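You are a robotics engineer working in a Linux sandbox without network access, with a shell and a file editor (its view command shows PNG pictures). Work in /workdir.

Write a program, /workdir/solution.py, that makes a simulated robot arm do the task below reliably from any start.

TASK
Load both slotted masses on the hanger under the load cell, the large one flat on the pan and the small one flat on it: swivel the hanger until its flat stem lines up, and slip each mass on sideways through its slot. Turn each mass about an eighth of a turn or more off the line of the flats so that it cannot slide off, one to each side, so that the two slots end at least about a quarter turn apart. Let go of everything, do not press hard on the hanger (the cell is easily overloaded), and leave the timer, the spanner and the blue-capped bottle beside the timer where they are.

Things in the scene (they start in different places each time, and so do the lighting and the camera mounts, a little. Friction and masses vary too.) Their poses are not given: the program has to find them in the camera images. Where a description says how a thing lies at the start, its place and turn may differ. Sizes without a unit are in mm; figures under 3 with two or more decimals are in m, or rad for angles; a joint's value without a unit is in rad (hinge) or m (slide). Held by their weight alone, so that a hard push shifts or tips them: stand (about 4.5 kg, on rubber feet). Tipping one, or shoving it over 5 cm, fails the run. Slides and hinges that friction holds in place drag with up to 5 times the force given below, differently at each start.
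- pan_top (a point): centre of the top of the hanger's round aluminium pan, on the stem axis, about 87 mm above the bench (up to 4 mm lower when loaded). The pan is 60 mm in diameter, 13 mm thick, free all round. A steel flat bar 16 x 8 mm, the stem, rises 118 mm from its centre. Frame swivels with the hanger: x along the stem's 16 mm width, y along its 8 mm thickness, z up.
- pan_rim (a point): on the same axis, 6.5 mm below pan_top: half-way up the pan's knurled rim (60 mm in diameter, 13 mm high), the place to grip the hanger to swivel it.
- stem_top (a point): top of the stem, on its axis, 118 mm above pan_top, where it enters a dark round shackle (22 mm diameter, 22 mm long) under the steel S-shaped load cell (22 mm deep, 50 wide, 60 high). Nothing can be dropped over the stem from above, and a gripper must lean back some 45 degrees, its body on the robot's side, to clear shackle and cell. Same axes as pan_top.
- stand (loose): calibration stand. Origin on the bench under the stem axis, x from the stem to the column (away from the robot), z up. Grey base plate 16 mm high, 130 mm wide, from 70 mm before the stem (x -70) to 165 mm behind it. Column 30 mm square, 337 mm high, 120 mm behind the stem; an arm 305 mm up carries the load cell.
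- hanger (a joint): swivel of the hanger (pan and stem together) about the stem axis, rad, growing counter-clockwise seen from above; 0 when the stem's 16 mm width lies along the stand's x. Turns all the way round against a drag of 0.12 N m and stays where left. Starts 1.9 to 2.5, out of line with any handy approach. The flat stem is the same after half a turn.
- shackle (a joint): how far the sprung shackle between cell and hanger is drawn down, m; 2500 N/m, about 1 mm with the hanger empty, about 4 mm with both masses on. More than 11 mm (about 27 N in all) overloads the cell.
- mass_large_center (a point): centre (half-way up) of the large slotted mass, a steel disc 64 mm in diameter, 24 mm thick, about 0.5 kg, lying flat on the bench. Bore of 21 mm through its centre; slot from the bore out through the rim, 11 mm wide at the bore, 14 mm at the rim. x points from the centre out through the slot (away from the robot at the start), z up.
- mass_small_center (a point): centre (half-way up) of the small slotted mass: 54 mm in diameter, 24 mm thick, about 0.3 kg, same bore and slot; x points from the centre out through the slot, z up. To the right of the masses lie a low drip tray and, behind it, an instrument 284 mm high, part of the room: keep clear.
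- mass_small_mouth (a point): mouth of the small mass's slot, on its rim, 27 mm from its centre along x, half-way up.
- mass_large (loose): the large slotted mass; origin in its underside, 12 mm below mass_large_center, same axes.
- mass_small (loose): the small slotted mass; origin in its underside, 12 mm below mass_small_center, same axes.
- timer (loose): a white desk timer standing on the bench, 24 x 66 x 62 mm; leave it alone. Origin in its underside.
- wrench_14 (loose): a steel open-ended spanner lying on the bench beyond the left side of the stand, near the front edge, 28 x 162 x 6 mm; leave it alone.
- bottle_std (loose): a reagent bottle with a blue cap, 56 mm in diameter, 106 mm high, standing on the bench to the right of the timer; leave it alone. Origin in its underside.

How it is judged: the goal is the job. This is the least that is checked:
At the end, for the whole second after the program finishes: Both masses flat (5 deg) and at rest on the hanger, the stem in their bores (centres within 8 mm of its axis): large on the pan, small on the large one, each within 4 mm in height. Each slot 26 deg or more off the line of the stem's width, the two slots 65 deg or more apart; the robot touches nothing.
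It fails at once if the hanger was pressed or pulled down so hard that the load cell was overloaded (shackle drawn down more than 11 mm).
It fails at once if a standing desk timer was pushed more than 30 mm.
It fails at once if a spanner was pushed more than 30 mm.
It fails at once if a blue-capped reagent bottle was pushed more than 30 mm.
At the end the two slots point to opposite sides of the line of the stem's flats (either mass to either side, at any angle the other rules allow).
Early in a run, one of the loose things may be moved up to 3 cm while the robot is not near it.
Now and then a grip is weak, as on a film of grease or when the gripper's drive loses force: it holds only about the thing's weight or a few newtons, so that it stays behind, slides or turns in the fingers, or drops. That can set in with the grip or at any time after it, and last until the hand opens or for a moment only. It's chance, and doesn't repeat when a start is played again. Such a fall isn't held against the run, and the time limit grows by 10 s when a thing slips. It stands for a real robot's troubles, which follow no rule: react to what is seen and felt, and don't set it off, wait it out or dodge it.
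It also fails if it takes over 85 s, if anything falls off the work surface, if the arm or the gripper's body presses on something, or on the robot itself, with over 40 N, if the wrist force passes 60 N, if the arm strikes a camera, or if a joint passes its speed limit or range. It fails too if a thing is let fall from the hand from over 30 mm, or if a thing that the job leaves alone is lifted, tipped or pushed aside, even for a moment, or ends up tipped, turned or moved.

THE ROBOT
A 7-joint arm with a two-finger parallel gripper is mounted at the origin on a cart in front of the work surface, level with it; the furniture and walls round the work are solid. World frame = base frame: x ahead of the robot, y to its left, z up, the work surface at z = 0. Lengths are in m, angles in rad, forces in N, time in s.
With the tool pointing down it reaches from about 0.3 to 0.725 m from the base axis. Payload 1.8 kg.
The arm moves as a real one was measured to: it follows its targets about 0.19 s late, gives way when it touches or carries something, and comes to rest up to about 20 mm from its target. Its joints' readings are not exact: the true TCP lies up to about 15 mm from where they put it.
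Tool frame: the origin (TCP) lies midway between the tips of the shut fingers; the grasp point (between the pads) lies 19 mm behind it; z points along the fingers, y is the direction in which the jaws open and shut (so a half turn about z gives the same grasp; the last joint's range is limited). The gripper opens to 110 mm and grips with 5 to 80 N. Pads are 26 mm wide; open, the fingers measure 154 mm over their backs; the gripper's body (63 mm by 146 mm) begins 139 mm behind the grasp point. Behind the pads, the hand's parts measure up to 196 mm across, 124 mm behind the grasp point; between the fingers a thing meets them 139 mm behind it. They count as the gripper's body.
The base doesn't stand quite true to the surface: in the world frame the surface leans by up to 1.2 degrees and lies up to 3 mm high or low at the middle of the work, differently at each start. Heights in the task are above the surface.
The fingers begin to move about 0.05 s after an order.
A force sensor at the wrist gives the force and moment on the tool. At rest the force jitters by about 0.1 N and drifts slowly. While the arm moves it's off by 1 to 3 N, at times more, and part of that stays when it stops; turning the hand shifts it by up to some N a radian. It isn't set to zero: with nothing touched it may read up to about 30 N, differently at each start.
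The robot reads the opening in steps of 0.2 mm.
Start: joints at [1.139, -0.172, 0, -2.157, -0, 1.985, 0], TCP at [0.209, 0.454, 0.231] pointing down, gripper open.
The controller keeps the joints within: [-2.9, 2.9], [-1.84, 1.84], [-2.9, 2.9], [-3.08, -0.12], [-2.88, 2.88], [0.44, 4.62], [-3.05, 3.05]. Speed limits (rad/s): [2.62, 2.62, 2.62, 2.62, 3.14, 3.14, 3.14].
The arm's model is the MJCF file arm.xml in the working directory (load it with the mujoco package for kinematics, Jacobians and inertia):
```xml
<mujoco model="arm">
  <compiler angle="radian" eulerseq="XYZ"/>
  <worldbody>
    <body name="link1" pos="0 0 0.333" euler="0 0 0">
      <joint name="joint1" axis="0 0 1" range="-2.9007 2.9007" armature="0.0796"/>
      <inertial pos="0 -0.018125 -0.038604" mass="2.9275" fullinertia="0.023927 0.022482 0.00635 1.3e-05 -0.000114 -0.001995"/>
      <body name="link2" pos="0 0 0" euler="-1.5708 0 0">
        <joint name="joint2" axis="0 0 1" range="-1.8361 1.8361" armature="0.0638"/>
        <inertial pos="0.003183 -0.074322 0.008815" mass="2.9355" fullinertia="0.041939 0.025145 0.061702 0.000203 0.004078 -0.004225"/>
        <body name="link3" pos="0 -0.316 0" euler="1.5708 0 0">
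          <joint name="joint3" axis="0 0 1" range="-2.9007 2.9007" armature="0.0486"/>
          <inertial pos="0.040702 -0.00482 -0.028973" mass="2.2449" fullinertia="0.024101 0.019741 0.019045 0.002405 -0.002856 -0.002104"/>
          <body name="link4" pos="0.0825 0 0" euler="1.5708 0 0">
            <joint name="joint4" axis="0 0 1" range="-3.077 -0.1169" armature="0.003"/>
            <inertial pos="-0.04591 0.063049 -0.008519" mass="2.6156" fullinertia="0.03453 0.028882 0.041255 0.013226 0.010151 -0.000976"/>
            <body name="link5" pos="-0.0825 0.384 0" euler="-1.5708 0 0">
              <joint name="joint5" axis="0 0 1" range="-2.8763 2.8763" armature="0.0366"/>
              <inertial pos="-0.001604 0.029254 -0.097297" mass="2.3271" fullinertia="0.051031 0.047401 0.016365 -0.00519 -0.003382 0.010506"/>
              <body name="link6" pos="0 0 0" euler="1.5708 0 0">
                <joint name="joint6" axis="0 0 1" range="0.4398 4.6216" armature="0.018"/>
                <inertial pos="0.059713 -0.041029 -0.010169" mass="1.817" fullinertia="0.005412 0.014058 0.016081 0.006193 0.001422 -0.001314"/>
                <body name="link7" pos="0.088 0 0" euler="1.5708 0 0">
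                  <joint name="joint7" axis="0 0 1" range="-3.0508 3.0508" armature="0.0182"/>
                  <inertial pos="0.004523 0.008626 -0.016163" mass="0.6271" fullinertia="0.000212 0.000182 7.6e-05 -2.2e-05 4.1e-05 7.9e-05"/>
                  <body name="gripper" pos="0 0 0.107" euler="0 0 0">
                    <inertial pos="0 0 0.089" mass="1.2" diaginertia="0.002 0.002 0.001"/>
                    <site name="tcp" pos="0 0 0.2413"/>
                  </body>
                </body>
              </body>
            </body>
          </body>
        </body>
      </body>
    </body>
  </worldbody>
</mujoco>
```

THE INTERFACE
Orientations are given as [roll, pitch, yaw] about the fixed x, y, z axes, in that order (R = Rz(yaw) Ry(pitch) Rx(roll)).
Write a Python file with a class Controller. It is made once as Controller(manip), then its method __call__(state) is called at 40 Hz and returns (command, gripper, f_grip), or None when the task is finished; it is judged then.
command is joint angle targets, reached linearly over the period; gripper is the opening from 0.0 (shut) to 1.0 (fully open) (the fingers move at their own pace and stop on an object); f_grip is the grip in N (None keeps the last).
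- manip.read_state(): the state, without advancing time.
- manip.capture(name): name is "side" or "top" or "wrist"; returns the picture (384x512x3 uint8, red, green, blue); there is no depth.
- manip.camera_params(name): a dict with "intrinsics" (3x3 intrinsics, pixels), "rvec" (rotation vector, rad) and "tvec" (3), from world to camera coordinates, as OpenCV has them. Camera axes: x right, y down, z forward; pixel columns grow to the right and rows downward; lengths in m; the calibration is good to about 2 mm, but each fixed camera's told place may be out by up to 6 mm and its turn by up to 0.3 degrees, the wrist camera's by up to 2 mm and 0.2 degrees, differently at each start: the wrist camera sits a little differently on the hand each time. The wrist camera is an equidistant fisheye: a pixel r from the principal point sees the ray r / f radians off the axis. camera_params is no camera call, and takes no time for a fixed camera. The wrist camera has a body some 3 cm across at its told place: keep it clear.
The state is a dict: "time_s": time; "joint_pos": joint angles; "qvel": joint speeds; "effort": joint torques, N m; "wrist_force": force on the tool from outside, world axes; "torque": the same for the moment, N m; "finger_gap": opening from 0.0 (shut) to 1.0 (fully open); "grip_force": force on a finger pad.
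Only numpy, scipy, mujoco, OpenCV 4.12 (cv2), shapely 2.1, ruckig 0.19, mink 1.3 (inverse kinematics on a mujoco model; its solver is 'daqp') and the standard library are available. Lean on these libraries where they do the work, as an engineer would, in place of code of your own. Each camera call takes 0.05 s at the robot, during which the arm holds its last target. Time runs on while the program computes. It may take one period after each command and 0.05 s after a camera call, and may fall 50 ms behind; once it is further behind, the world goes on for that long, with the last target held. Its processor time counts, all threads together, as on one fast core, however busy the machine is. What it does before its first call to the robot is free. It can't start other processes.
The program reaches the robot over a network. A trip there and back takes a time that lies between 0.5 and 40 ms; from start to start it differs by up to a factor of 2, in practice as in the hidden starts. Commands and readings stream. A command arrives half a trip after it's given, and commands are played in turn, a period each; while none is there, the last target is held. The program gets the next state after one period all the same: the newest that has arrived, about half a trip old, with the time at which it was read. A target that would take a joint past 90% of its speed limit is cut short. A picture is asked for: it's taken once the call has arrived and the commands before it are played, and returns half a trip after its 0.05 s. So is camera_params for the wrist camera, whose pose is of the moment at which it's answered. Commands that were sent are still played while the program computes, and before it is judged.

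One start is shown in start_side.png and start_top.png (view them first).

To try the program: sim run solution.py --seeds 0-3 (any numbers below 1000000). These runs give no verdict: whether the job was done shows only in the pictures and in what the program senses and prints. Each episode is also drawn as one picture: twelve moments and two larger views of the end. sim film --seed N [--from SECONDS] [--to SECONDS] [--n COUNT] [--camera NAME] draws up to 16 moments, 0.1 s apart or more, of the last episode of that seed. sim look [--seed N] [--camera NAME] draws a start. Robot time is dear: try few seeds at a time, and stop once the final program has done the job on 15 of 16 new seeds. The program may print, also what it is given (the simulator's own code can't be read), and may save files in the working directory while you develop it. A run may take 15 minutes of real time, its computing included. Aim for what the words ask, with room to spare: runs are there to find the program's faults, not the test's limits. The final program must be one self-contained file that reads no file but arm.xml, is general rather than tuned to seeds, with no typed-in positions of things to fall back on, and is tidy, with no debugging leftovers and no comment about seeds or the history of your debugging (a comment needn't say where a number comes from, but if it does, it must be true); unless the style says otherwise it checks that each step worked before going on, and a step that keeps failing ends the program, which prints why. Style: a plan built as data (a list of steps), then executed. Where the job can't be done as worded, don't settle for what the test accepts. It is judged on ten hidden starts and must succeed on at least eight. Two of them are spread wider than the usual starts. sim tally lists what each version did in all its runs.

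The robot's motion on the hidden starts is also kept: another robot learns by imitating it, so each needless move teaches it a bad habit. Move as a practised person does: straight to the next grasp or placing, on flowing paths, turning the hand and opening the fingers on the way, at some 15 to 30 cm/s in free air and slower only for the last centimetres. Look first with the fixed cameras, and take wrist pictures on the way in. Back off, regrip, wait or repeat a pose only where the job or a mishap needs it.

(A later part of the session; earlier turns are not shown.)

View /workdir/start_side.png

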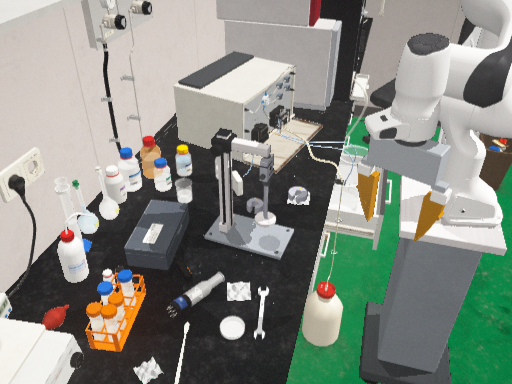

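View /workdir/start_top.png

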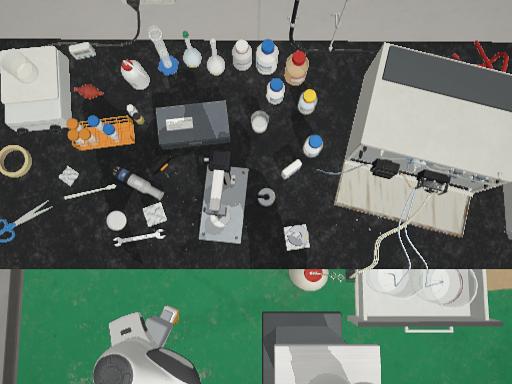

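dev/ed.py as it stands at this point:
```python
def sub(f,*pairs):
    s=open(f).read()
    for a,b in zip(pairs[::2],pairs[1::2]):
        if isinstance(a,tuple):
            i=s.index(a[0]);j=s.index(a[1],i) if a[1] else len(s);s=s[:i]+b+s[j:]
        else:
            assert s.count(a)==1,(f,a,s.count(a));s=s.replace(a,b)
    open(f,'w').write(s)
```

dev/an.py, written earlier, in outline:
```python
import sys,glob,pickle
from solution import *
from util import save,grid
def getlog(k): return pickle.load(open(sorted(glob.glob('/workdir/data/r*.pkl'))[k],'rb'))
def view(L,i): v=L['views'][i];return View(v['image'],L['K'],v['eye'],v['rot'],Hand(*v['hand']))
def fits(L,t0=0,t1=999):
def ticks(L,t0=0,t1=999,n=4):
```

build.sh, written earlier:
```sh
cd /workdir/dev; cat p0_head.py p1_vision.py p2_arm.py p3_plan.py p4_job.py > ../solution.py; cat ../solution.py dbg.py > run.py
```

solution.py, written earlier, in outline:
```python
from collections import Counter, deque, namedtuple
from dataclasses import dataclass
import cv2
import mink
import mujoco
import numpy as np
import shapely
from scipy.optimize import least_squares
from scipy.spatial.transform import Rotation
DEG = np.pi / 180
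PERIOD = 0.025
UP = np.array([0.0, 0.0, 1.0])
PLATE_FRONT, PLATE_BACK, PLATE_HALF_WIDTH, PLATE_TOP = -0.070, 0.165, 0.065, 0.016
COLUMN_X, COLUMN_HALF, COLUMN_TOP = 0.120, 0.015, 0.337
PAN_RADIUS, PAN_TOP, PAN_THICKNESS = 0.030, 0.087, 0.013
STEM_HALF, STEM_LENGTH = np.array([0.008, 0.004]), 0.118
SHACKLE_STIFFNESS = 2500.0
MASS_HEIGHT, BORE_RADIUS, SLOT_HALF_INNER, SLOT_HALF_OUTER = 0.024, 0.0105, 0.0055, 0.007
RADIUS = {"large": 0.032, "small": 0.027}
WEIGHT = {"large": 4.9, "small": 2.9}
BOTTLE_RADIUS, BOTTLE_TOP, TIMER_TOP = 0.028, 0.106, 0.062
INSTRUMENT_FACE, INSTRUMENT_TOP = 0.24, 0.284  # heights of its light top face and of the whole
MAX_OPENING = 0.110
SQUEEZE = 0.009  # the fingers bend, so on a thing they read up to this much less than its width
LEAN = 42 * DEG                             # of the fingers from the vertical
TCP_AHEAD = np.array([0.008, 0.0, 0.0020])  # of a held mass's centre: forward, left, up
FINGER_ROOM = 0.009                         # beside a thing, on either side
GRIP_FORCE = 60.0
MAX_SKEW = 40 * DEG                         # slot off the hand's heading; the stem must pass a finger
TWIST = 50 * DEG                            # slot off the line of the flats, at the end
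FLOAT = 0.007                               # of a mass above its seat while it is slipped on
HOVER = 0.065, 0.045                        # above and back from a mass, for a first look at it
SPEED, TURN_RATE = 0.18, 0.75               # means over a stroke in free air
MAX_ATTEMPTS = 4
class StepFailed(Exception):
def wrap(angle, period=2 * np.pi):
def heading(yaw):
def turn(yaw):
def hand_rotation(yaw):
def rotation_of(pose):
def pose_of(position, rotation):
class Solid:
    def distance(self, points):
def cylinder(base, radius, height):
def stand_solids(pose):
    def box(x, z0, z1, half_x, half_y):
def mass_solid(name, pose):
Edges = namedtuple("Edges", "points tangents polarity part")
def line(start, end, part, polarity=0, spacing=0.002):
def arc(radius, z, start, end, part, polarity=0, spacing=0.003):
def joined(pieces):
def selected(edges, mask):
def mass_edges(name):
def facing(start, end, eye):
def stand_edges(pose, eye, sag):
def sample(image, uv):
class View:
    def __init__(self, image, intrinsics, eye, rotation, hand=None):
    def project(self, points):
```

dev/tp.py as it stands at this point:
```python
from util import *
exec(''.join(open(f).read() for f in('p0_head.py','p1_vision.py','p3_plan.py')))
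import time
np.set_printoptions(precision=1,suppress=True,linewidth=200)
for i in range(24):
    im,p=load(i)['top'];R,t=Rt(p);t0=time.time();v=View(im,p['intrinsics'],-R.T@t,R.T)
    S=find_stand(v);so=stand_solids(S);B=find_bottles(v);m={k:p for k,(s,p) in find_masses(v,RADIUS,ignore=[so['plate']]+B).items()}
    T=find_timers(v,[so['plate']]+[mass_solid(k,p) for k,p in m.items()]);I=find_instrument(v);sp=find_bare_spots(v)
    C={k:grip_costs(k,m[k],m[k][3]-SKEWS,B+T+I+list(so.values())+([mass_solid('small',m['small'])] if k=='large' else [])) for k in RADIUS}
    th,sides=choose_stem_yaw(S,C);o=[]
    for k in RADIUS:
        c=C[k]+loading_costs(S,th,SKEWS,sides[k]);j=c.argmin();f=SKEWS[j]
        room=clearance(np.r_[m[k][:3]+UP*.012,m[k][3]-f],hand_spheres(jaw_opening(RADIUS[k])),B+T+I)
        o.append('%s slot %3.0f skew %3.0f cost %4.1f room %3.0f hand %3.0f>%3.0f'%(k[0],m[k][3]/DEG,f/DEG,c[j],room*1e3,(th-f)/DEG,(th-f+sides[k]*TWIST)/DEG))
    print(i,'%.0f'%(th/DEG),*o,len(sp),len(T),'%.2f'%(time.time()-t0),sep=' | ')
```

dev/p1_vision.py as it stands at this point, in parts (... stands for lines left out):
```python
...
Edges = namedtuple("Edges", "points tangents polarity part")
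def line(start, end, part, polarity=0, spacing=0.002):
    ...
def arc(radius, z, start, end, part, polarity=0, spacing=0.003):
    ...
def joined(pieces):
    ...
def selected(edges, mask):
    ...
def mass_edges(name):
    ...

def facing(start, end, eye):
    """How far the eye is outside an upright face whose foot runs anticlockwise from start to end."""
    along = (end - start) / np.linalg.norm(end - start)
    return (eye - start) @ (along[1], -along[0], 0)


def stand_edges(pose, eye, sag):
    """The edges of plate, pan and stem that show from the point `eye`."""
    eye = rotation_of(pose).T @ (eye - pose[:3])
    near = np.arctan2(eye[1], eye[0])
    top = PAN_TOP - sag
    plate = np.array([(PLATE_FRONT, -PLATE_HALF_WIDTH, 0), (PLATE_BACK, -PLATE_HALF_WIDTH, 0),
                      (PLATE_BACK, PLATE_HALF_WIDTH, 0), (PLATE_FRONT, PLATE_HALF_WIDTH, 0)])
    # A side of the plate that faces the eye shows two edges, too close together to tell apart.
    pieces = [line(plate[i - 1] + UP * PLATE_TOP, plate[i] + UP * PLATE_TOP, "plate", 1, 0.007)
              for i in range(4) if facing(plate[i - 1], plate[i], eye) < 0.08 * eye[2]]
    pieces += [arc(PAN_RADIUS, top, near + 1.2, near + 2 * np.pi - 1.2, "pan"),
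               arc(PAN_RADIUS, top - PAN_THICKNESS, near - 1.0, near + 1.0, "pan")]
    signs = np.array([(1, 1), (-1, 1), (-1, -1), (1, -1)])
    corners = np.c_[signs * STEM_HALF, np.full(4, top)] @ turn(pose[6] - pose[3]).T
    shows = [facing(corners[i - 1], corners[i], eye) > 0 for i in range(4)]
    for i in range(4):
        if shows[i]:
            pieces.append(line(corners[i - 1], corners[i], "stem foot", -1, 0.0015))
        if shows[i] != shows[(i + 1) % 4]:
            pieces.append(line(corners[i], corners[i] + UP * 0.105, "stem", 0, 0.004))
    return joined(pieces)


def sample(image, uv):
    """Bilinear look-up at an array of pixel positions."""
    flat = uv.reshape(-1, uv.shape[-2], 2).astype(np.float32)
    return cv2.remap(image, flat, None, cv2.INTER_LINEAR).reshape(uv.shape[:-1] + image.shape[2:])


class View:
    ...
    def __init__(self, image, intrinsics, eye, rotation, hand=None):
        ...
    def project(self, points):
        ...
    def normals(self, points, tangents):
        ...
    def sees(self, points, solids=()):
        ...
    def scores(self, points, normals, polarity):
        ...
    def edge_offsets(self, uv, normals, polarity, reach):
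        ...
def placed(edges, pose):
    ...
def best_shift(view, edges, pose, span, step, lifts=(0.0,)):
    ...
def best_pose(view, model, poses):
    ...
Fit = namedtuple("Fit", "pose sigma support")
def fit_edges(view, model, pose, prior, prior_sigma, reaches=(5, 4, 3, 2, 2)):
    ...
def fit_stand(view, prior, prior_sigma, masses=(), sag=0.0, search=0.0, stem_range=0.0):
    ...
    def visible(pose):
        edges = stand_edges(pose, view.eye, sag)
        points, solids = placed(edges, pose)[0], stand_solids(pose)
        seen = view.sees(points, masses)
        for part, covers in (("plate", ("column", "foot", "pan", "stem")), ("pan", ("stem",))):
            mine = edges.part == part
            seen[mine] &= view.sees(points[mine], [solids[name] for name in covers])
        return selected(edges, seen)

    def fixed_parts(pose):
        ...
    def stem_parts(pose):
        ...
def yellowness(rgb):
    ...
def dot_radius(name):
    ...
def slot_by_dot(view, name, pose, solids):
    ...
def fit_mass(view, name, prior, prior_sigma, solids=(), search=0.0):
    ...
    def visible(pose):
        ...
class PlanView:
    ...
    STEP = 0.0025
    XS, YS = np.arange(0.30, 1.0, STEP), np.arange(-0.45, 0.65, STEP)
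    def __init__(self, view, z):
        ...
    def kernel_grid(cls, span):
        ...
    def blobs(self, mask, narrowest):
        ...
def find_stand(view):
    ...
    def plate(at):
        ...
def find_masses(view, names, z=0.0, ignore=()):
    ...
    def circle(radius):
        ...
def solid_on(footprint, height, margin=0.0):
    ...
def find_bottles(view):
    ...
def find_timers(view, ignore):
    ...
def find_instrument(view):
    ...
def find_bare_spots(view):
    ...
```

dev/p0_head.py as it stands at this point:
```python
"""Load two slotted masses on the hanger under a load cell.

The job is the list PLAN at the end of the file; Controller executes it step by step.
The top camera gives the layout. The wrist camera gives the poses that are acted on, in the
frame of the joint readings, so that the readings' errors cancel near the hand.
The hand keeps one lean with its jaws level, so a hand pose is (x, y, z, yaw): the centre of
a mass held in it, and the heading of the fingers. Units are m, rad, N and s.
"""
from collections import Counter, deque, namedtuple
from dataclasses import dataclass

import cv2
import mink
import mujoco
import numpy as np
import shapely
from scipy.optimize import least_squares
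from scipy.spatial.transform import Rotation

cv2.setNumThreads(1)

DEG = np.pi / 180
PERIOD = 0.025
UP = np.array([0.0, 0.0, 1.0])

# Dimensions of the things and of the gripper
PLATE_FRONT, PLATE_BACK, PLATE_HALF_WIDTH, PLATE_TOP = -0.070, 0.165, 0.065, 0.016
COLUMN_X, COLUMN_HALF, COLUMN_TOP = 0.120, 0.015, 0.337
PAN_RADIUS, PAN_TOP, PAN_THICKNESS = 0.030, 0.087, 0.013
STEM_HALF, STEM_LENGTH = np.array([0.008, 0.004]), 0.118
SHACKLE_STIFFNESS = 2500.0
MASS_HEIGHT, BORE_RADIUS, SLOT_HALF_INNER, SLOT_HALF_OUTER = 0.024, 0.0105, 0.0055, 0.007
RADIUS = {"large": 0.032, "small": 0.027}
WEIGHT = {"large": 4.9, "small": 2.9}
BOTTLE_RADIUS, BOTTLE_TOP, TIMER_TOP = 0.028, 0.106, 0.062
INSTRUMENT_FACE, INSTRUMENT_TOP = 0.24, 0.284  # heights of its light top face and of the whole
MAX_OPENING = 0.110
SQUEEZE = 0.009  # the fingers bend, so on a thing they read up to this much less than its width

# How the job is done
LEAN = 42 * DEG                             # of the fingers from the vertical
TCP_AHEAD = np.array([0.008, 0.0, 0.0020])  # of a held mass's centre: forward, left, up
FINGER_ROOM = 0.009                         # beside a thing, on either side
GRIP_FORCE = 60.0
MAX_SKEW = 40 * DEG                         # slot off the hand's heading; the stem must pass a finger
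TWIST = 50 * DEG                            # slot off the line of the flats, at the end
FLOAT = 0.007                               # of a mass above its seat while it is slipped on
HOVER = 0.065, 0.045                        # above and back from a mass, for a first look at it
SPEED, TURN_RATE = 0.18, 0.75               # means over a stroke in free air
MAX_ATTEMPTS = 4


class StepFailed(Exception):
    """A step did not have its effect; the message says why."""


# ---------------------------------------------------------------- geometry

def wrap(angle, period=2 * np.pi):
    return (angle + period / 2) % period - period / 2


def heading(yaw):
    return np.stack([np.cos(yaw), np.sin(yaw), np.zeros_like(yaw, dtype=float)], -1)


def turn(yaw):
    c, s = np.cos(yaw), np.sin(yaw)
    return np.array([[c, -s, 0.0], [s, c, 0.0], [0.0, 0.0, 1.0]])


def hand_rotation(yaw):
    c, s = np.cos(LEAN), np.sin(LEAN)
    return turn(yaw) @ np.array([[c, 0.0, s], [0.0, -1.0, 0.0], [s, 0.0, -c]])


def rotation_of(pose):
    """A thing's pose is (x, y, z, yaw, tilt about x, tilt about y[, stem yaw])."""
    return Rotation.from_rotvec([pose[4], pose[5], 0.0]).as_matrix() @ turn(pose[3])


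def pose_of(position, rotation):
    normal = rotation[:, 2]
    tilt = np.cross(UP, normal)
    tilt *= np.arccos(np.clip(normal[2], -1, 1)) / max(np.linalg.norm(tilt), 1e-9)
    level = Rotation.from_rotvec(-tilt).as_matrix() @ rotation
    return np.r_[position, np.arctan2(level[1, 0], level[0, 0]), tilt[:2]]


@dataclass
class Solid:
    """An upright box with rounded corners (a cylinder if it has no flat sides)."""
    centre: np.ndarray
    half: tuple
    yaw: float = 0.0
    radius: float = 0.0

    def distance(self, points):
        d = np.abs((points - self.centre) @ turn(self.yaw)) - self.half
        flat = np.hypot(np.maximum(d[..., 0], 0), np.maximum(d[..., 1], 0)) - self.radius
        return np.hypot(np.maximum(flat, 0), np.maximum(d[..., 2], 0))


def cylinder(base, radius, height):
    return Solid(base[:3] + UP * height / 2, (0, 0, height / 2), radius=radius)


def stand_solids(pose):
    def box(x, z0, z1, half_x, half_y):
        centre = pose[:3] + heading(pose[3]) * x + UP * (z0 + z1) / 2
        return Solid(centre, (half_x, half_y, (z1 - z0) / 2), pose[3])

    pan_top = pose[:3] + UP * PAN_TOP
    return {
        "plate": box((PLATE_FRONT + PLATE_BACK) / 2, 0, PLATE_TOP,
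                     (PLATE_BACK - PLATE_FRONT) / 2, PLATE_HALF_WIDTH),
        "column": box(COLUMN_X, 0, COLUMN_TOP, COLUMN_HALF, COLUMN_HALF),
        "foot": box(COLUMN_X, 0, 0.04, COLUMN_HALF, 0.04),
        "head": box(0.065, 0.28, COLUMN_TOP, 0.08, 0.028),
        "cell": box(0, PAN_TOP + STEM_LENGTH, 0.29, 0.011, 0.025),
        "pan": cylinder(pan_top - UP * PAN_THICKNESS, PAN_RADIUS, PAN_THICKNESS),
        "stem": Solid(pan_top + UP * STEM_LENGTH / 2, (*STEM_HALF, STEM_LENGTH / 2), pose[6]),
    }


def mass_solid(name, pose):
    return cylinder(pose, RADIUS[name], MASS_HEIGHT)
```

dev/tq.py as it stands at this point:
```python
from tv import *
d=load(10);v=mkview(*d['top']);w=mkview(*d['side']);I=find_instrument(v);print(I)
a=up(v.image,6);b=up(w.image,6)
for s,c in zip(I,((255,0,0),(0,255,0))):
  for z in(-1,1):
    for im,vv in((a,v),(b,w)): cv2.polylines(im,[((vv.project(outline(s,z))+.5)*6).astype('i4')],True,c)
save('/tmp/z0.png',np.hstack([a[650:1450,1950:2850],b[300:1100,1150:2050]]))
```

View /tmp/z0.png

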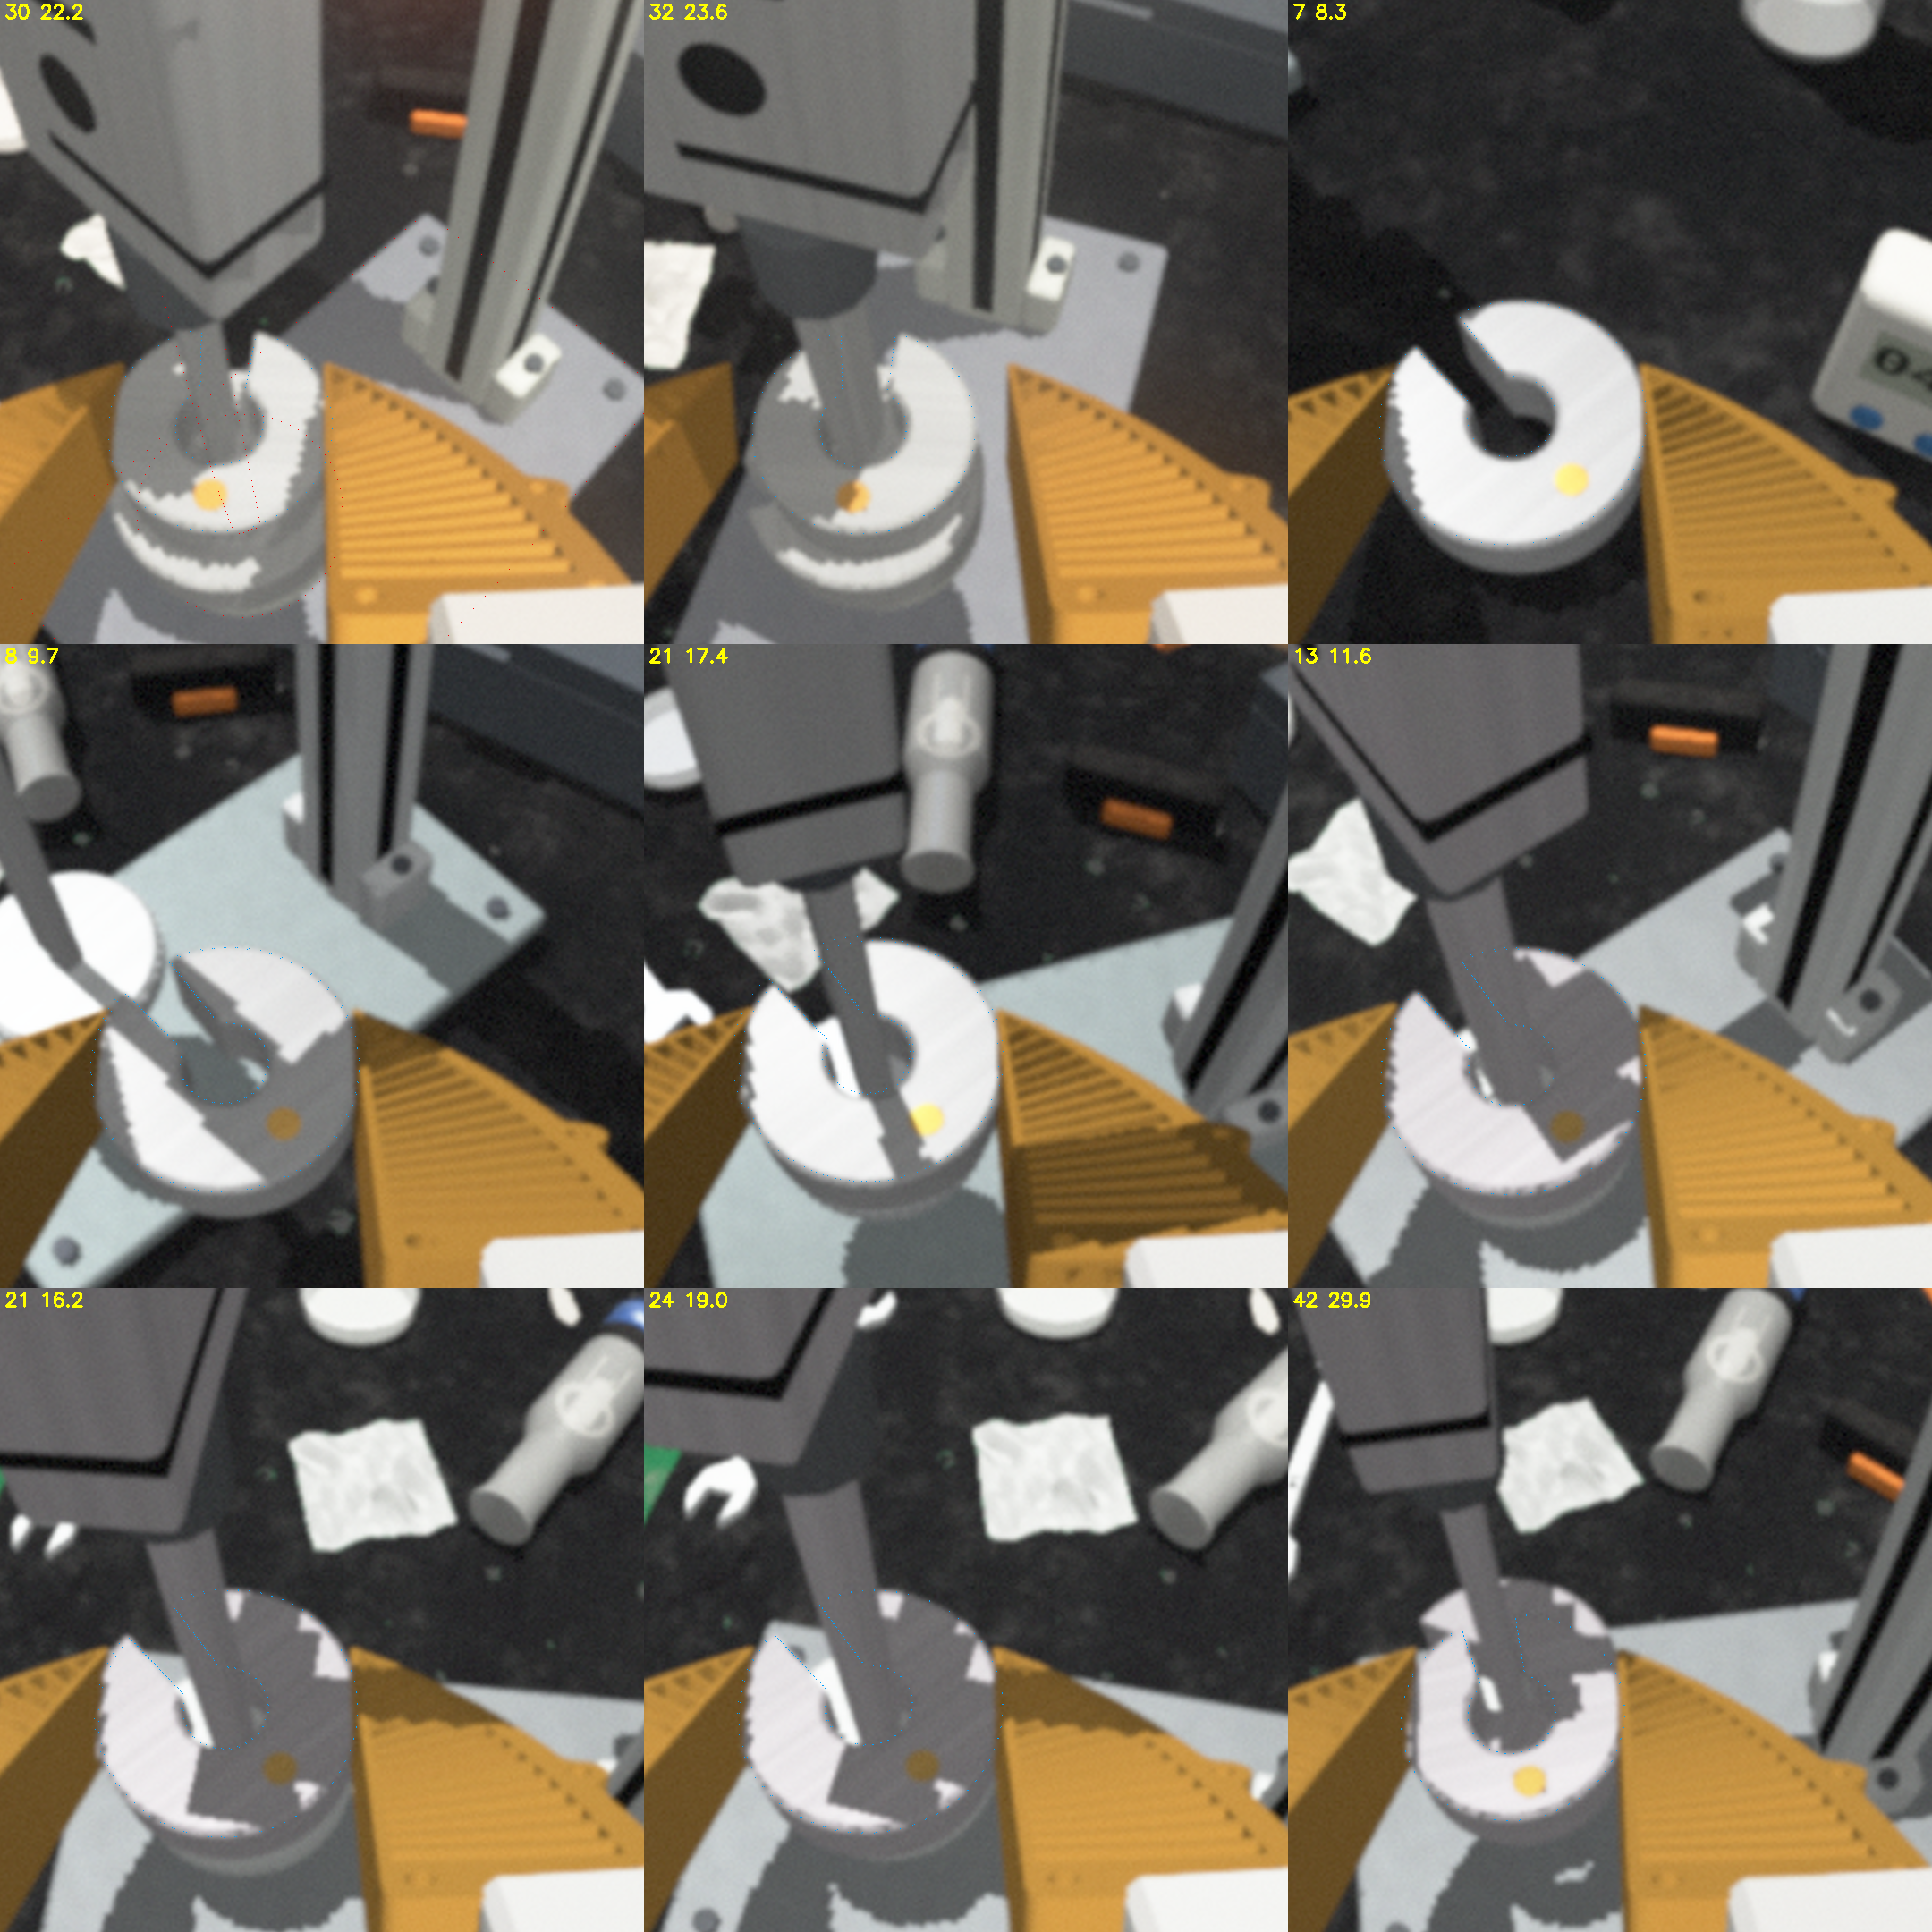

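```bash
cd /workdir/dev; python - <<'E'
from ed import sub
sub('p1_vision.py',("def stand_edges(","def sample("),'''def bar_edges(half, yaw, bottom, top, eye, part, spacing):
    """The two upright outlines of a bar on the stem's axis, and the near edges of its foot."""
    corners = np.c_[np.array([(1, 1), (-1, 1), (-1, -1), (1, -1)]) * half, np.full(4, bottom)] @ turn(yaw).T
    shows = [facing(corners[i - 1], corners[i], eye) > 0 for i in range(4)]
    feet = [line(corners[i - 1], corners[i], part + " foot", 0, spacing) for i in range(4) if shows[i]]
    return feet + [line(corners[i], corners[i] + UP * (top - bottom), part, 0, 2.5 * spacing)
                   for i in range(4) if shows[i] != shows[(i + 1) % 4]]


CAL=dict(rt=.030,rb=.030,zt=0.,th=.013,pw=.065,pf=-.07,pb=.165,pz=.016,sx=.008,sy=.004,cx=.011,cy=.025,cz=.228)
def stand_edges(pose, eye, sag):
    """The edges of plate, pan, stem and load cell that show from the point `eye`."""
    eye = rotation_of(pose).T @ (eye - pose[:3]);C=CAL
    near = np.arctan2(eye[1], eye[0])
    top = PAN_TOP - sag+C['zt']
    plate = np.array([(C['pf'], -C['pw'], C['pz']), (C['pb'], -C['pw'], C['pz']),
                      (C['pb'], C['pw'], C['pz']), (C['pf'], C['pw'], C['pz'])])
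    # A side of the plate that faces the eye shows two edges, too close together to tell apart.
    pieces = [line(plate[i - 1], plate[i], "plate", 1, 0.007)
              for i in range(4) if facing(plate[i - 1], plate[i], eye) < 0.08 * eye[2]]
    pieces += [arc(C['rt'], top, near + 1.2, near + 2 * np.pi - 1.2, "pan"),
               arc(C['rb'], top - C['th'], near - 1.0, near + 1.0, "pan")]
    pieces += bar_edges((C['sx'],C['sy']), pose[6] - pose[3], top, top + 0.11, eye, "stem", 0.0015)
    pieces += bar_edges((C['cx'],C['cy']), 0.0, C['cz'], C['cz'] + 0.04, eye, "cell", 0.002)
    return joined(pieces)


''',"""(("plate", ("column", "foot", "pan", "stem")), ("pan", ("stem",)))""","""(("plate", ("column", "foot", "pan", "stem", "shackle", "cell")),
                             ("pan", ("stem",)), ("stem", ("shackle", "cell")))""")
sub('p0_head.py',"""        "cell": box(0, PAN_TOP + STEM_LENGTH, 0.29, 0.011, 0.025),
""","""        "cell": box(0, CELL_BOTTOM, 0.29, *CELL_HALF),
        "shackle": cylinder(pan_top + UP * STEM_LENGTH, 0.011, 0.022),
""","SHACKLE_STIFFNESS =","CELL_HALF, CELL_BOTTOM = (0.011, 0.025), 0.228\nSHACKLE_STIFFNESS =")
E
sh build.sh; cat > cal2.py <<'E'
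from an import *
import solution as so
from scipy.optimize import least_squares
data=[]
for k in (-3,-2,-1):
    L=getlog(k)
    for i,kind,p,s,sup,e in L['fits']:
        if kind=='stand' and L['views'][i]['t']<23 and not L['views'][i]['step'].startswith('REC'):
            data.append([view(L,i),p.copy(),[mass_solid(*x) for x in e['masses'].items()],e['sag']])
print(len(data));keys=list(CAL);base=dict(CAL);sig=np.array([.005,.005,.005,.05,.02,.02,.1])
def vis(v,p,ms,sag):
    E=stand_edges(p,v.eye,sag);P=placed(E,p)[0];S=stand_solids(p);m=v.sees(P,ms)
    for part,c in (("plate",("column","foot","pan","stem","shackle","cell")),("pan",("stem",)),("stem",("shackle","cell"))):
        m&=np.where(E.part==part,v.sees(P,[S[a] for a in c]),True)
    return E,m
for it in range(5):
    H=np.eye(len(keys))/.002**2;g=H@np.array([base[k]-CAL[k] for k in keys]);tot=[]
    for d in data:
        v,p,ms,sag=d;p=d[1]=fit_stand(v,p,sig,ms,sag).pose;E,m=vis(v,p,ms,sag);P,T=placed(E,p);uv=v.project(P);n=v.normals(P,T);o,st=v.edge_offsets(uv,n,E.polarity,4 if it<2 else 2.5)
        cols=[]
        for j in range(7):
            q=p+1e-6*np.eye(7)[j];e=stand_edges(q,v.eye,sag);cols.append(e)
            cols[-1]=((v.project(placed(e,q)[0])-uv)*n).sum(1)/1e-6 if len(e.points)==len(P) else np.zeros(len(P))
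        for k in keys:
            CAL[k]+=1e-7;e=stand_edges(p,v.eye,sag);CAL[k]-=1e-7;cols.append(((v.project(placed(e,p)[0])-uv)*n).sum(1)/1e-7 if len(e.points)==len(P) else np.zeros(len(P)))
        J=np.array(cols).T;w=m*st**2/(st**2+64)/(1+(o/1.2)**2)**2;A=J.T@(w[:,None]*J);b=J.T@(w*o);A[:7,:7]+=np.diag(1/sig**2)
        X=np.linalg.solve(A[:7,:7],A[:7,7:]);H+=A[7:,7:]-A[7:,:7]@X;g+=b[7:]-X.T@b[:7];tot.append(abs(o[m&(st>6)]))
    for k,x in zip(keys,np.linalg.solve(H,g)): CAL[k]+=x
    print(np.median(np.concatenate(tot)),{k:round(float(CAL[k])*1e3,2) for k in keys})
print(np.sqrt(np.diag(np.linalg.inv(H)))*1e3)
o=[]
for v,p,ms,sag in data[3::7][:6]:
    k=2.5;im=cv2.resize(v.image,None,fx=k,fy=k,interpolation=cv2.INTER_CUBIC);E,m=vis(v,p,ms,sag)
    for u in v.project(placed(E,p)[0][m]): cv2.circle(im,tuple(((u+.5)*k-.5).round().astype(int).tolist()),1,(255,0,0),-1)
    o.append(im[:800,300:1000])
save('/tmp/z0.png',grid(o,3))
E
python cal2.py
```

View /tmp/z0.png

```text
48
0.25737840873734835 {'rt': 29.79, 'rb': 30.07, 'zt': 0.75, 'th': 11.47, 'pw': 65.22, 'pf': -70.16, 'pb': 165.62, 'pz': 15.45, 'sx': 7.56, 'sy': 4.08, 'cx': 10.87, 'cy': 24.77, 'cz': 228.04}
0.22088881444999547 {'rt': 29.68, 'rb': 30.08, 'zt': 1.07, 'th': 10.83, 'pw': 65.32, 'pf': -70.25, 'pb': 165.83, 'pz': 15.24, 'sx': 7.32, 'sy': 4.11, 'cx': 10.78, 'cy': 24.63, 'cz': 228.12}
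0.19653572497639826 {'rt': 29.61, 'rb': 30.01, 'zt': 1.24, 'th': 10.9, 'pw': 65.3, 'pf': -70.26, 'pb': 165.81, 'pz': 15.23, 'sx': 7.2, 'sy': 4.12, 'cx': 10.72, 'cy': 24.53, 'cz': 228.16}
0.200240366123145 {'rt': 29.57, 'rb': 29.96, 'zt': 1.31, 'th': 11.03, 'pw': 65.3, 'pf': -70.27, 'pb': 165.79, 'pz': 15.21, 'sx': 7.15, 'sy': 4.12, 'cx': 10.69, 'cy': 24.49, 'cz': 228.14}
0.19949323056595505 {'rt': 29.54, 'rb': 29.92, 'zt': 1.35, 'th': 11.06, 'pw': 65.29, 'pf': -70.24, 'pb': 165.74, 'pz': 15.18, 'sx': 7.14, 'sy': 4.11, 'cx': 10.67, 'cy': 24.46, 'cz': 228.13}
[0.1 0.2 0.9 0.6 0.3 0.3 0.7 1.1 0.1 0.  0.1 0.1 0.7]
```

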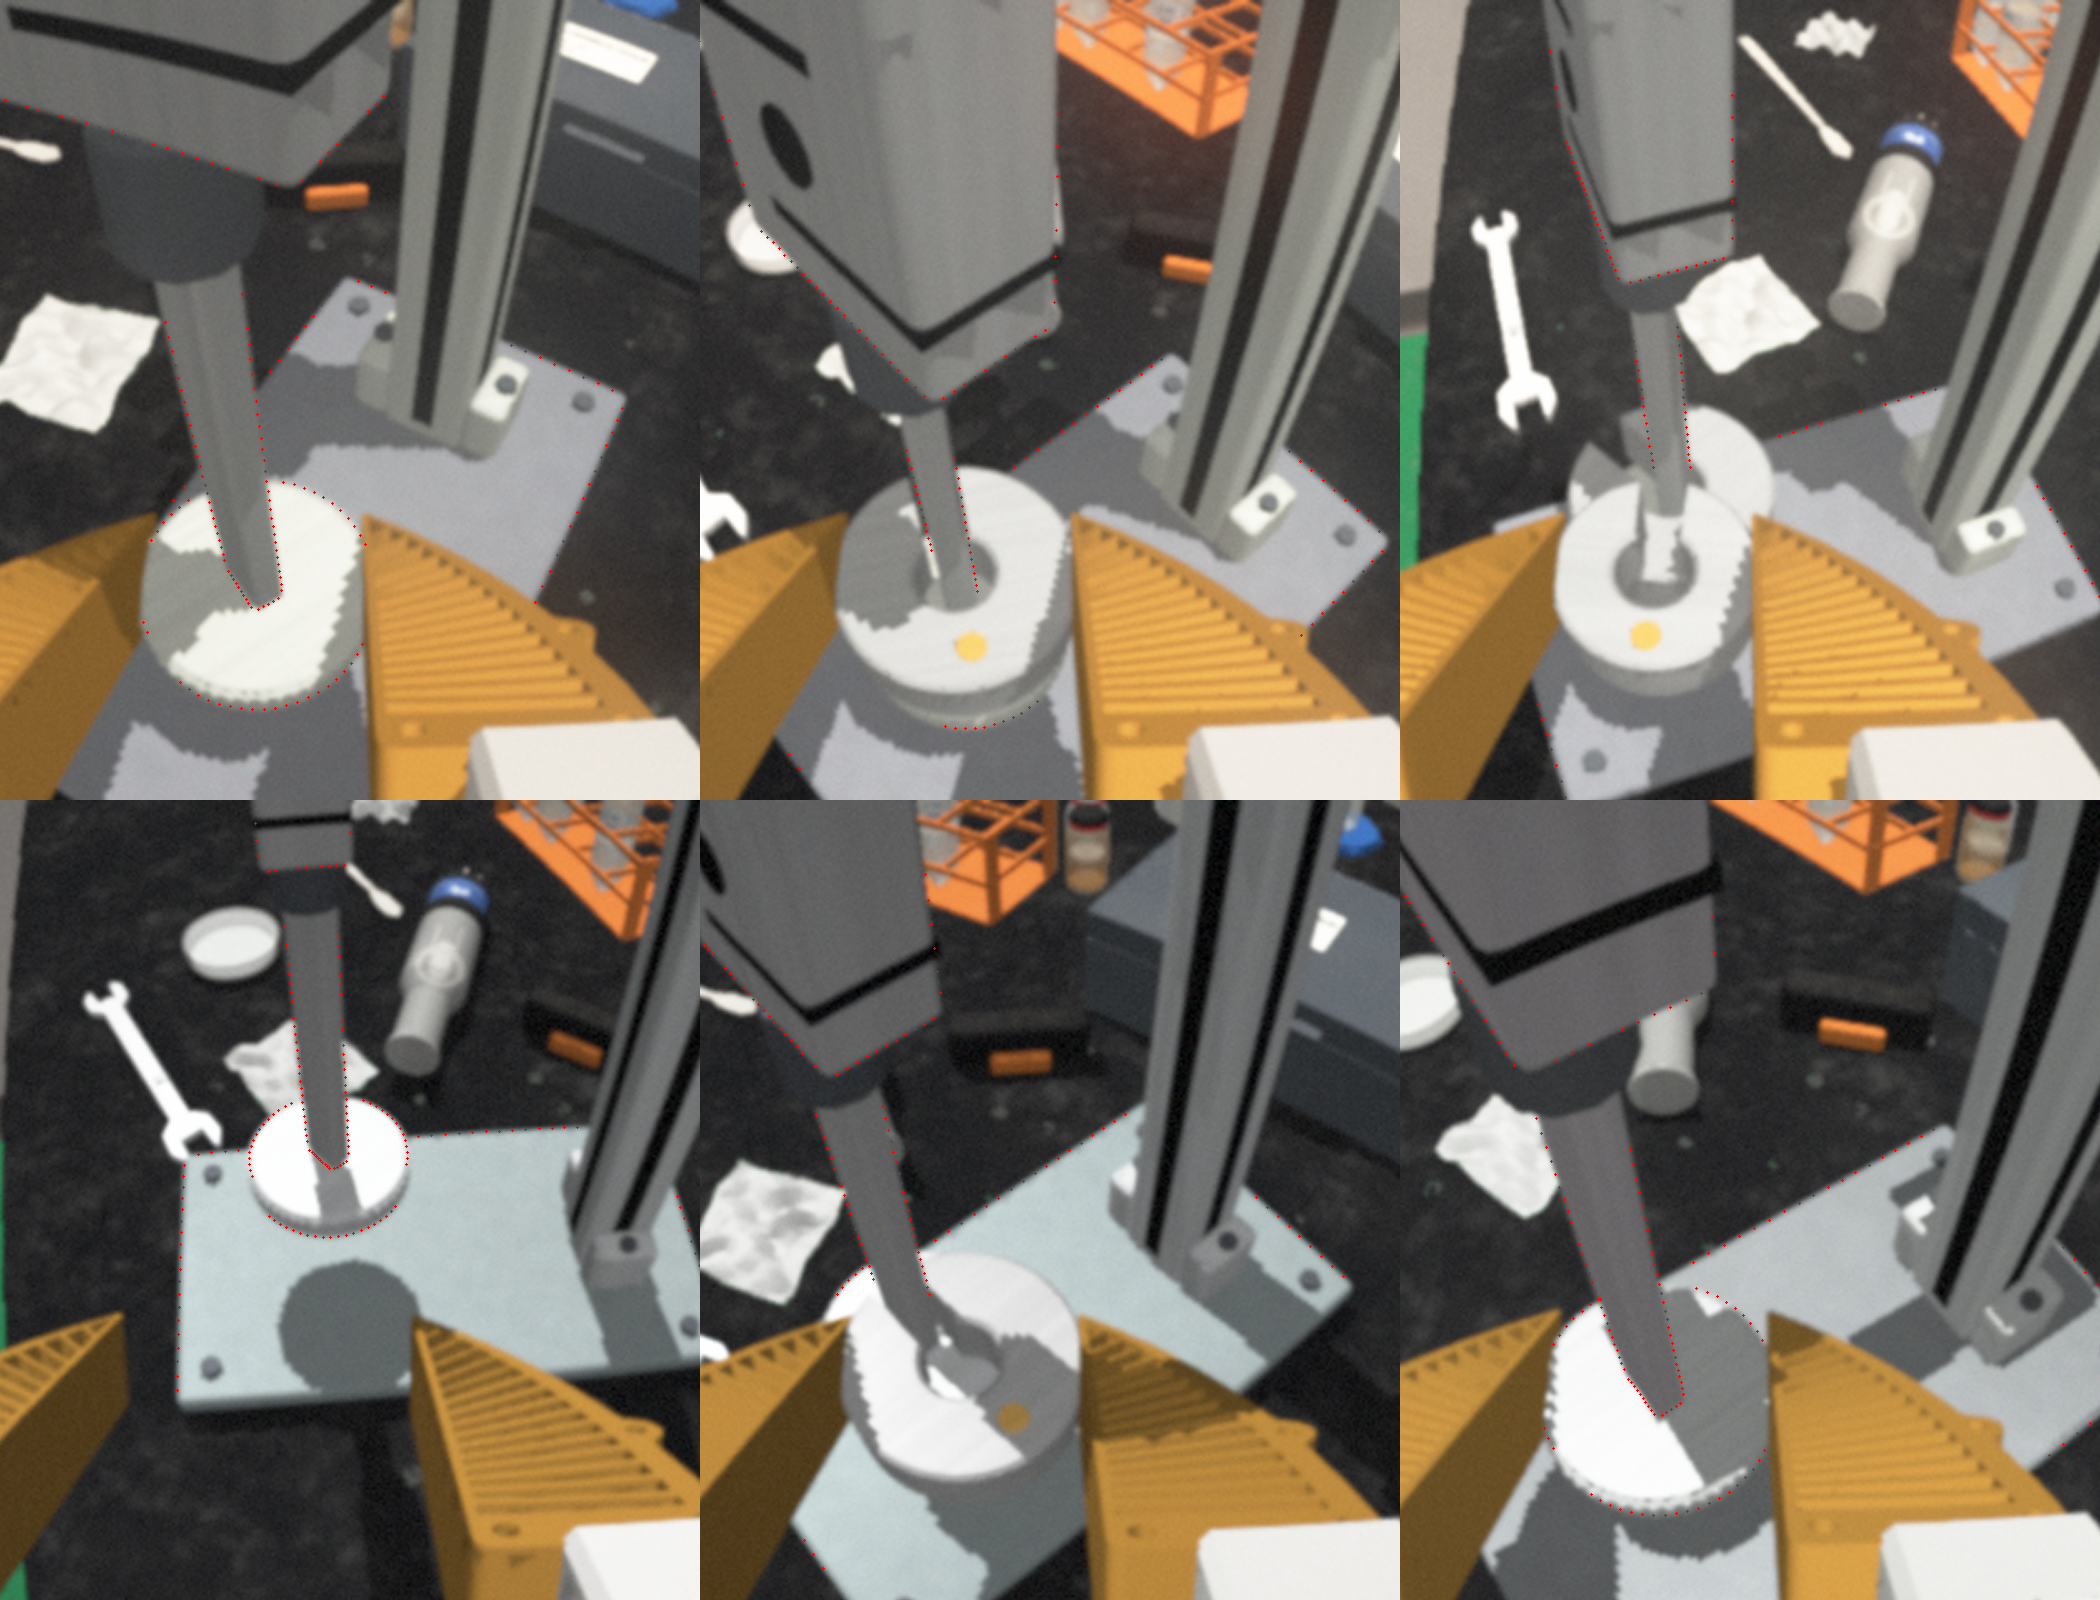

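```bash
cd /workdir/dev; python - <<'E'
from ed import sub
sub('p1_vision.py',("def bar_edges(","CAL="),'''def bar_edges(half, bevel, yaw, bottom, top, eye, part, spacing):
    """The two upright outlines of a bevelled bar on the stem's axis, and the near edges of its foot."""
    x, y = half
    quarter = np.array([(x, y - bevel), (x - bevel, y), (bevel - x, y), (-x, y - bevel)])
    corners = np.c_[np.r_[quarter, -quarter], np.full(8, bottom)] @ turn(yaw).T
    shows = [facing(corners[i - 1], corners[i], eye) > 0 for i in range(8)]
    feet = [line(corners[i - 1], corners[i], part + " foot", 0, spacing) for i in range(0, 8, 2) if shows[i]]
    return feet + [line(corners[i], corners[i] + UP * (top - bottom), part, 0, 2.5 * spacing)
                   for i in range(8) if shows[i] != shows[(i + 1) % 8]]


''',"cz=.228)","cz=.228,sb=.0006,cb=.0006)","(C['sx'],C['sy']),","(C['sx'],C['sy']),C['sb'],","(C['cx'],C['cy']),","(C['cx'],C['cy']),C['cb'],")
sub('cal2.py',"o=[]\nfor v","for v,p,ms,sag in data: print(fit_stand(v,p,sig,ms,sag).pose*np.r_[[1e3]*3,[1/DEG]*4])\no=[]\nfor v","range(5)","range(7)")
E
sh build.sh; python cal2.py; sed "s/keys=list(CAL)/keys=[k for k in CAL if k not in('sx','sy','cx','cy','pz','pw','pf','pb')]/" cal2.py > cal3.py; python cal3.py | head -9
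```

```text
48
0.24240803174002243 {'rt': 29.8, 'rb': 29.95, 'zt': 0.71, 'th': 11.67, 'pw': 65.17, 'pf': -70.15, 'pb': 165.61, 'pz': 15.44, 'sx': 7.31, 'sy': 4.05, 'cx': 10.96, 'cy': 25.03, 'cz': 228.35, 'sb': 0.0, 'cb': 1.1}
0.20698099918006577 {'rt': 29.72, 'rb': 29.92, 'zt': 0.98, 'th': 11.04, 'pw': 65.19, 'pf': -70.21, 'pb': 165.76, 'pz': 15.26, 'sx': 7.01, 'sy': 4.08, 'cx': 10.92, 'cy': 25.02, 'cz': 228.57, 'sb': -0.28, 'cb': 1.26}
0.2333039563889632 {'rt': 29.68, 'rb': 29.92, 'zt': 1.05, 'th': 10.83, 'pw': 65.18, 'pf': -70.24, 'pb': 165.74, 'pz': 15.19, 'sx': 6.85, 'sy': 4.14, 'cx': 10.9, 'cy': 24.9, 'cz': 228.58, 'sb': -0.2, 'cb': 1.19}
0.22721592555360287 {'rt': 29.67, 'rb': 29.87, 'zt': 1.06, 'th': 10.81, 'pw': 65.16, 'pf': -70.22, 'pb': 165.65, 'pz': 15.17, 'sx': 6.76, 'sy': 4.2, 'cx': 10.88, 'cy': 24.83, 'cz': 228.56, 'sb': -0.12, 'cb': 1.17}
0.22560400815088177 {'rt': 29.68, 'rb': 29.85, 'zt': 1.02, 'th': 10.77, 'pw': 65.12, 'pf': -70.2, 'pb': 165.58, 'pz': 15.18, 'sx': 6.71, 'sy': 4.26, 'cx': 10.87, 'cy': 24.8, 'cz': 228.52, 'sb': -0.07, 'cb': 1.17}
0.2270149091533466 {'rt': 29.67, 'rb': 29.79, 'zt': 1.01, 'th': 10.8, 'pw': 65.1, 'pf': -70.19, 'pb': 165.49, 'pz': 15.17, 'sx': 6.65, 'sy': 4.32, 'cx': 10.85, 'cy': 24.74, 'cz': 228.45, 'sb': -0.02, 'cb': 1.13}
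0.23052064531318317 {'rt': 29.69, 'rb': 29.78, 'zt': 0.94, 'th': 10.75, 'pw': 65.08, 'pf': -70.21, 'pb': 165.4, 'pz': 15.18, 'sx': 6.59, 'sy': 4.38, 'cx': 10.86, 'cy': 24.74, 'cz': 228.4, 'sb': 0.01, 'cb': 1.15}
[0.1 0.2 0.9 0.6 0.3 0.3 0.7 1.1 0.1 0.  0.1 0.2 0.7 0.  0.2]
[502.1 358.3  -0.5   9.7  -0.7   0.6 133.1]
[502.  360.   -0.2  10.2  -0.7   0.7 128. ]
[501.8 359.9   0.3   9.8  -0.8   0.6 125.8]
[500.5 362.7   3.3  10.   -0.5   0.6  70.1]
[500.6 361.8   1.2   9.5  -0.4   0.8  72. ]
[500.  360.5   1.5   9.7  -0.4   0.8  71.6]
[500.5 361.    1.4   9.8  -0.5   0.7  71.6]
[501.1 361.9   1.5   9.9  -0.6   0.7  71.1]
[501.4 361.4   2.6   9.8  -0.6   0.7  71.4]
[501.4 361.3   2.5   9.7  -0.6   0.7  71.2]
[501.1 361.    2.3   9.7  -0.5   0.7  76.5]
[499.2 357.2   7.   10.4  -1.9   1.2  72.3]
[501.9 358.7   0.7  10.5  -0.9   0.7  72.8]
[503.8 358.    0.7  10.   -1.1   0.3  71.6]
[501.1 360.3  -0.4   9.8  -0.7   0.7  89.3]
[501.4 359.6   0.1   9.7  -0.7   0.7  78.6]
[501.1 359.3  -0.1   9.8  -0.7   0.7  78.9]
[501.4 359.6   0.2   9.9  -0.8   0.7  77.6]
[501.8 359.7   0.7  10.1  -0.9   0.6  75.8]
[501.9 360.9   0.6   9.3  -0.6   0.7  73.2]
[501.6 359.2   1.1   9.8  -0.8   0.6  81.7]
[501.5 359.3   1.4   9.8  -0.7   0.8  87.9]
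[501.  360.6   2.7   9.5  -0.6   0.6  69.3]
[502.5 362.6   4.7   9.3  -0.6   0.3  69.5]
[541.8 391.7  -1.8 -10.    0.3  -0.5 119.6]
[542.1 394.4  -0.6  -9.9   0.3  -0.5 112.2]
[541.7 393.3   0.8  -9.9   0.4  -0.5 112. ]
[540.  393.    4.2  -9.9   0.5  -0.6  81.2]
[539.3 395.7   1.4 -10.1   0.5  -0.8  76.6]
[541.  393.2   2.2 -10.    0.5  -0.7  81.1]
[540.9 393.4   2.4 -10.    0.5  -0.7  82. ]
[541.  394.6   2.5  -9.9   0.5  -0.7  85. ]
[541.4 394.1   3.2  -9.9   0.4  -0.7  83.9]
[541.3 393.5   3.8 -10.1   0.5  -0.8  82.8]
[541.2 393.    3.7  -9.9   0.4  -0.8  82.7]
[535.5 356.3  -3.9   1.3  -0.1  -1.4 108.2]
[535.2 359.2  -3.4   1.4  -0.1  -1.3 109. ]
[535.4 358.9  -2.2   1.4  -0.1  -1.4 109.5]
[534.8 359.   -1.4   1.5  -0.2  -1.4  94.1]
[534.9 359.4  -2.1   1.3   0.1  -1.3  93.4]
[534.6 358.3  -2.    1.4   0.1  -1.3  93.6]
[534.8 359.1  -2.1   1.4  -0.1  -1.4  93. ]
[535.  359.1  -1.7   1.4  -0.1  -1.4  94.7]
[535.1 358.9  -0.8   1.4  -0.1  -1.5  95.5]
[535.1 358.6  -0.7   1.4  -0.2  -1.5  95.5]
[534.9 358.8  -0.5   1.4  -0.1  -1.4  94.7]
[535.  358.3  -0.8   1.4  -0.2  -1.4  95.3]
[535.4 357.   -1.4   1.9  -0.3  -1.4  95.5]
48
0.24240803174002243 {'rt': 29.68, 'rb': 29.89, 'zt': 0.9, 'th': 12.0, 'cz': 227.86, 'sb': 0.65, 'cb': 1.17}
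0.2208969659456478 {'rt': 29.53, 'rb': 29.89, 'zt': 1.24, 'th': 11.39, 'cz': 227.82, 'sb': 0.67, 'cb': 1.38}
0.20267001863910766 {'rt': 29.46, 'rb': 29.93, 'zt': 1.32, 'th': 11.26, 'cz': 227.78, 'sb': 0.69, 'cb': 1.42}
0.2008243434869236 {'rt': 29.42, 'rb': 29.91, 'zt': 1.41, 'th': 11.41, 'cz': 227.79, 'sb': 0.7, 'cb': 1.44}
0.20676813075514872 {'rt': 29.37, 'rb': 29.92, 'zt': 1.48, 'th': 11.47, 'cz': 227.79, 'sb': 0.72, 'cb': 1.44}
0.2037676241874683 {'rt': 29.32, 'rb': 29.91, 'zt': 1.59, 'th': 11.58, 'cz': 227.8, 'sb': 0.73, 'cb': 1.45}
0.20416328547789875 {'rt': 29.28, 'rb': 29.94, 'zt': 1.67, 'th': 11.59, 'cz': 227.82, 'sb': 0.75, 'cb': 1.45}
[0.1 0.2 0.3 0.6 0.3 0.1 0.1]
```

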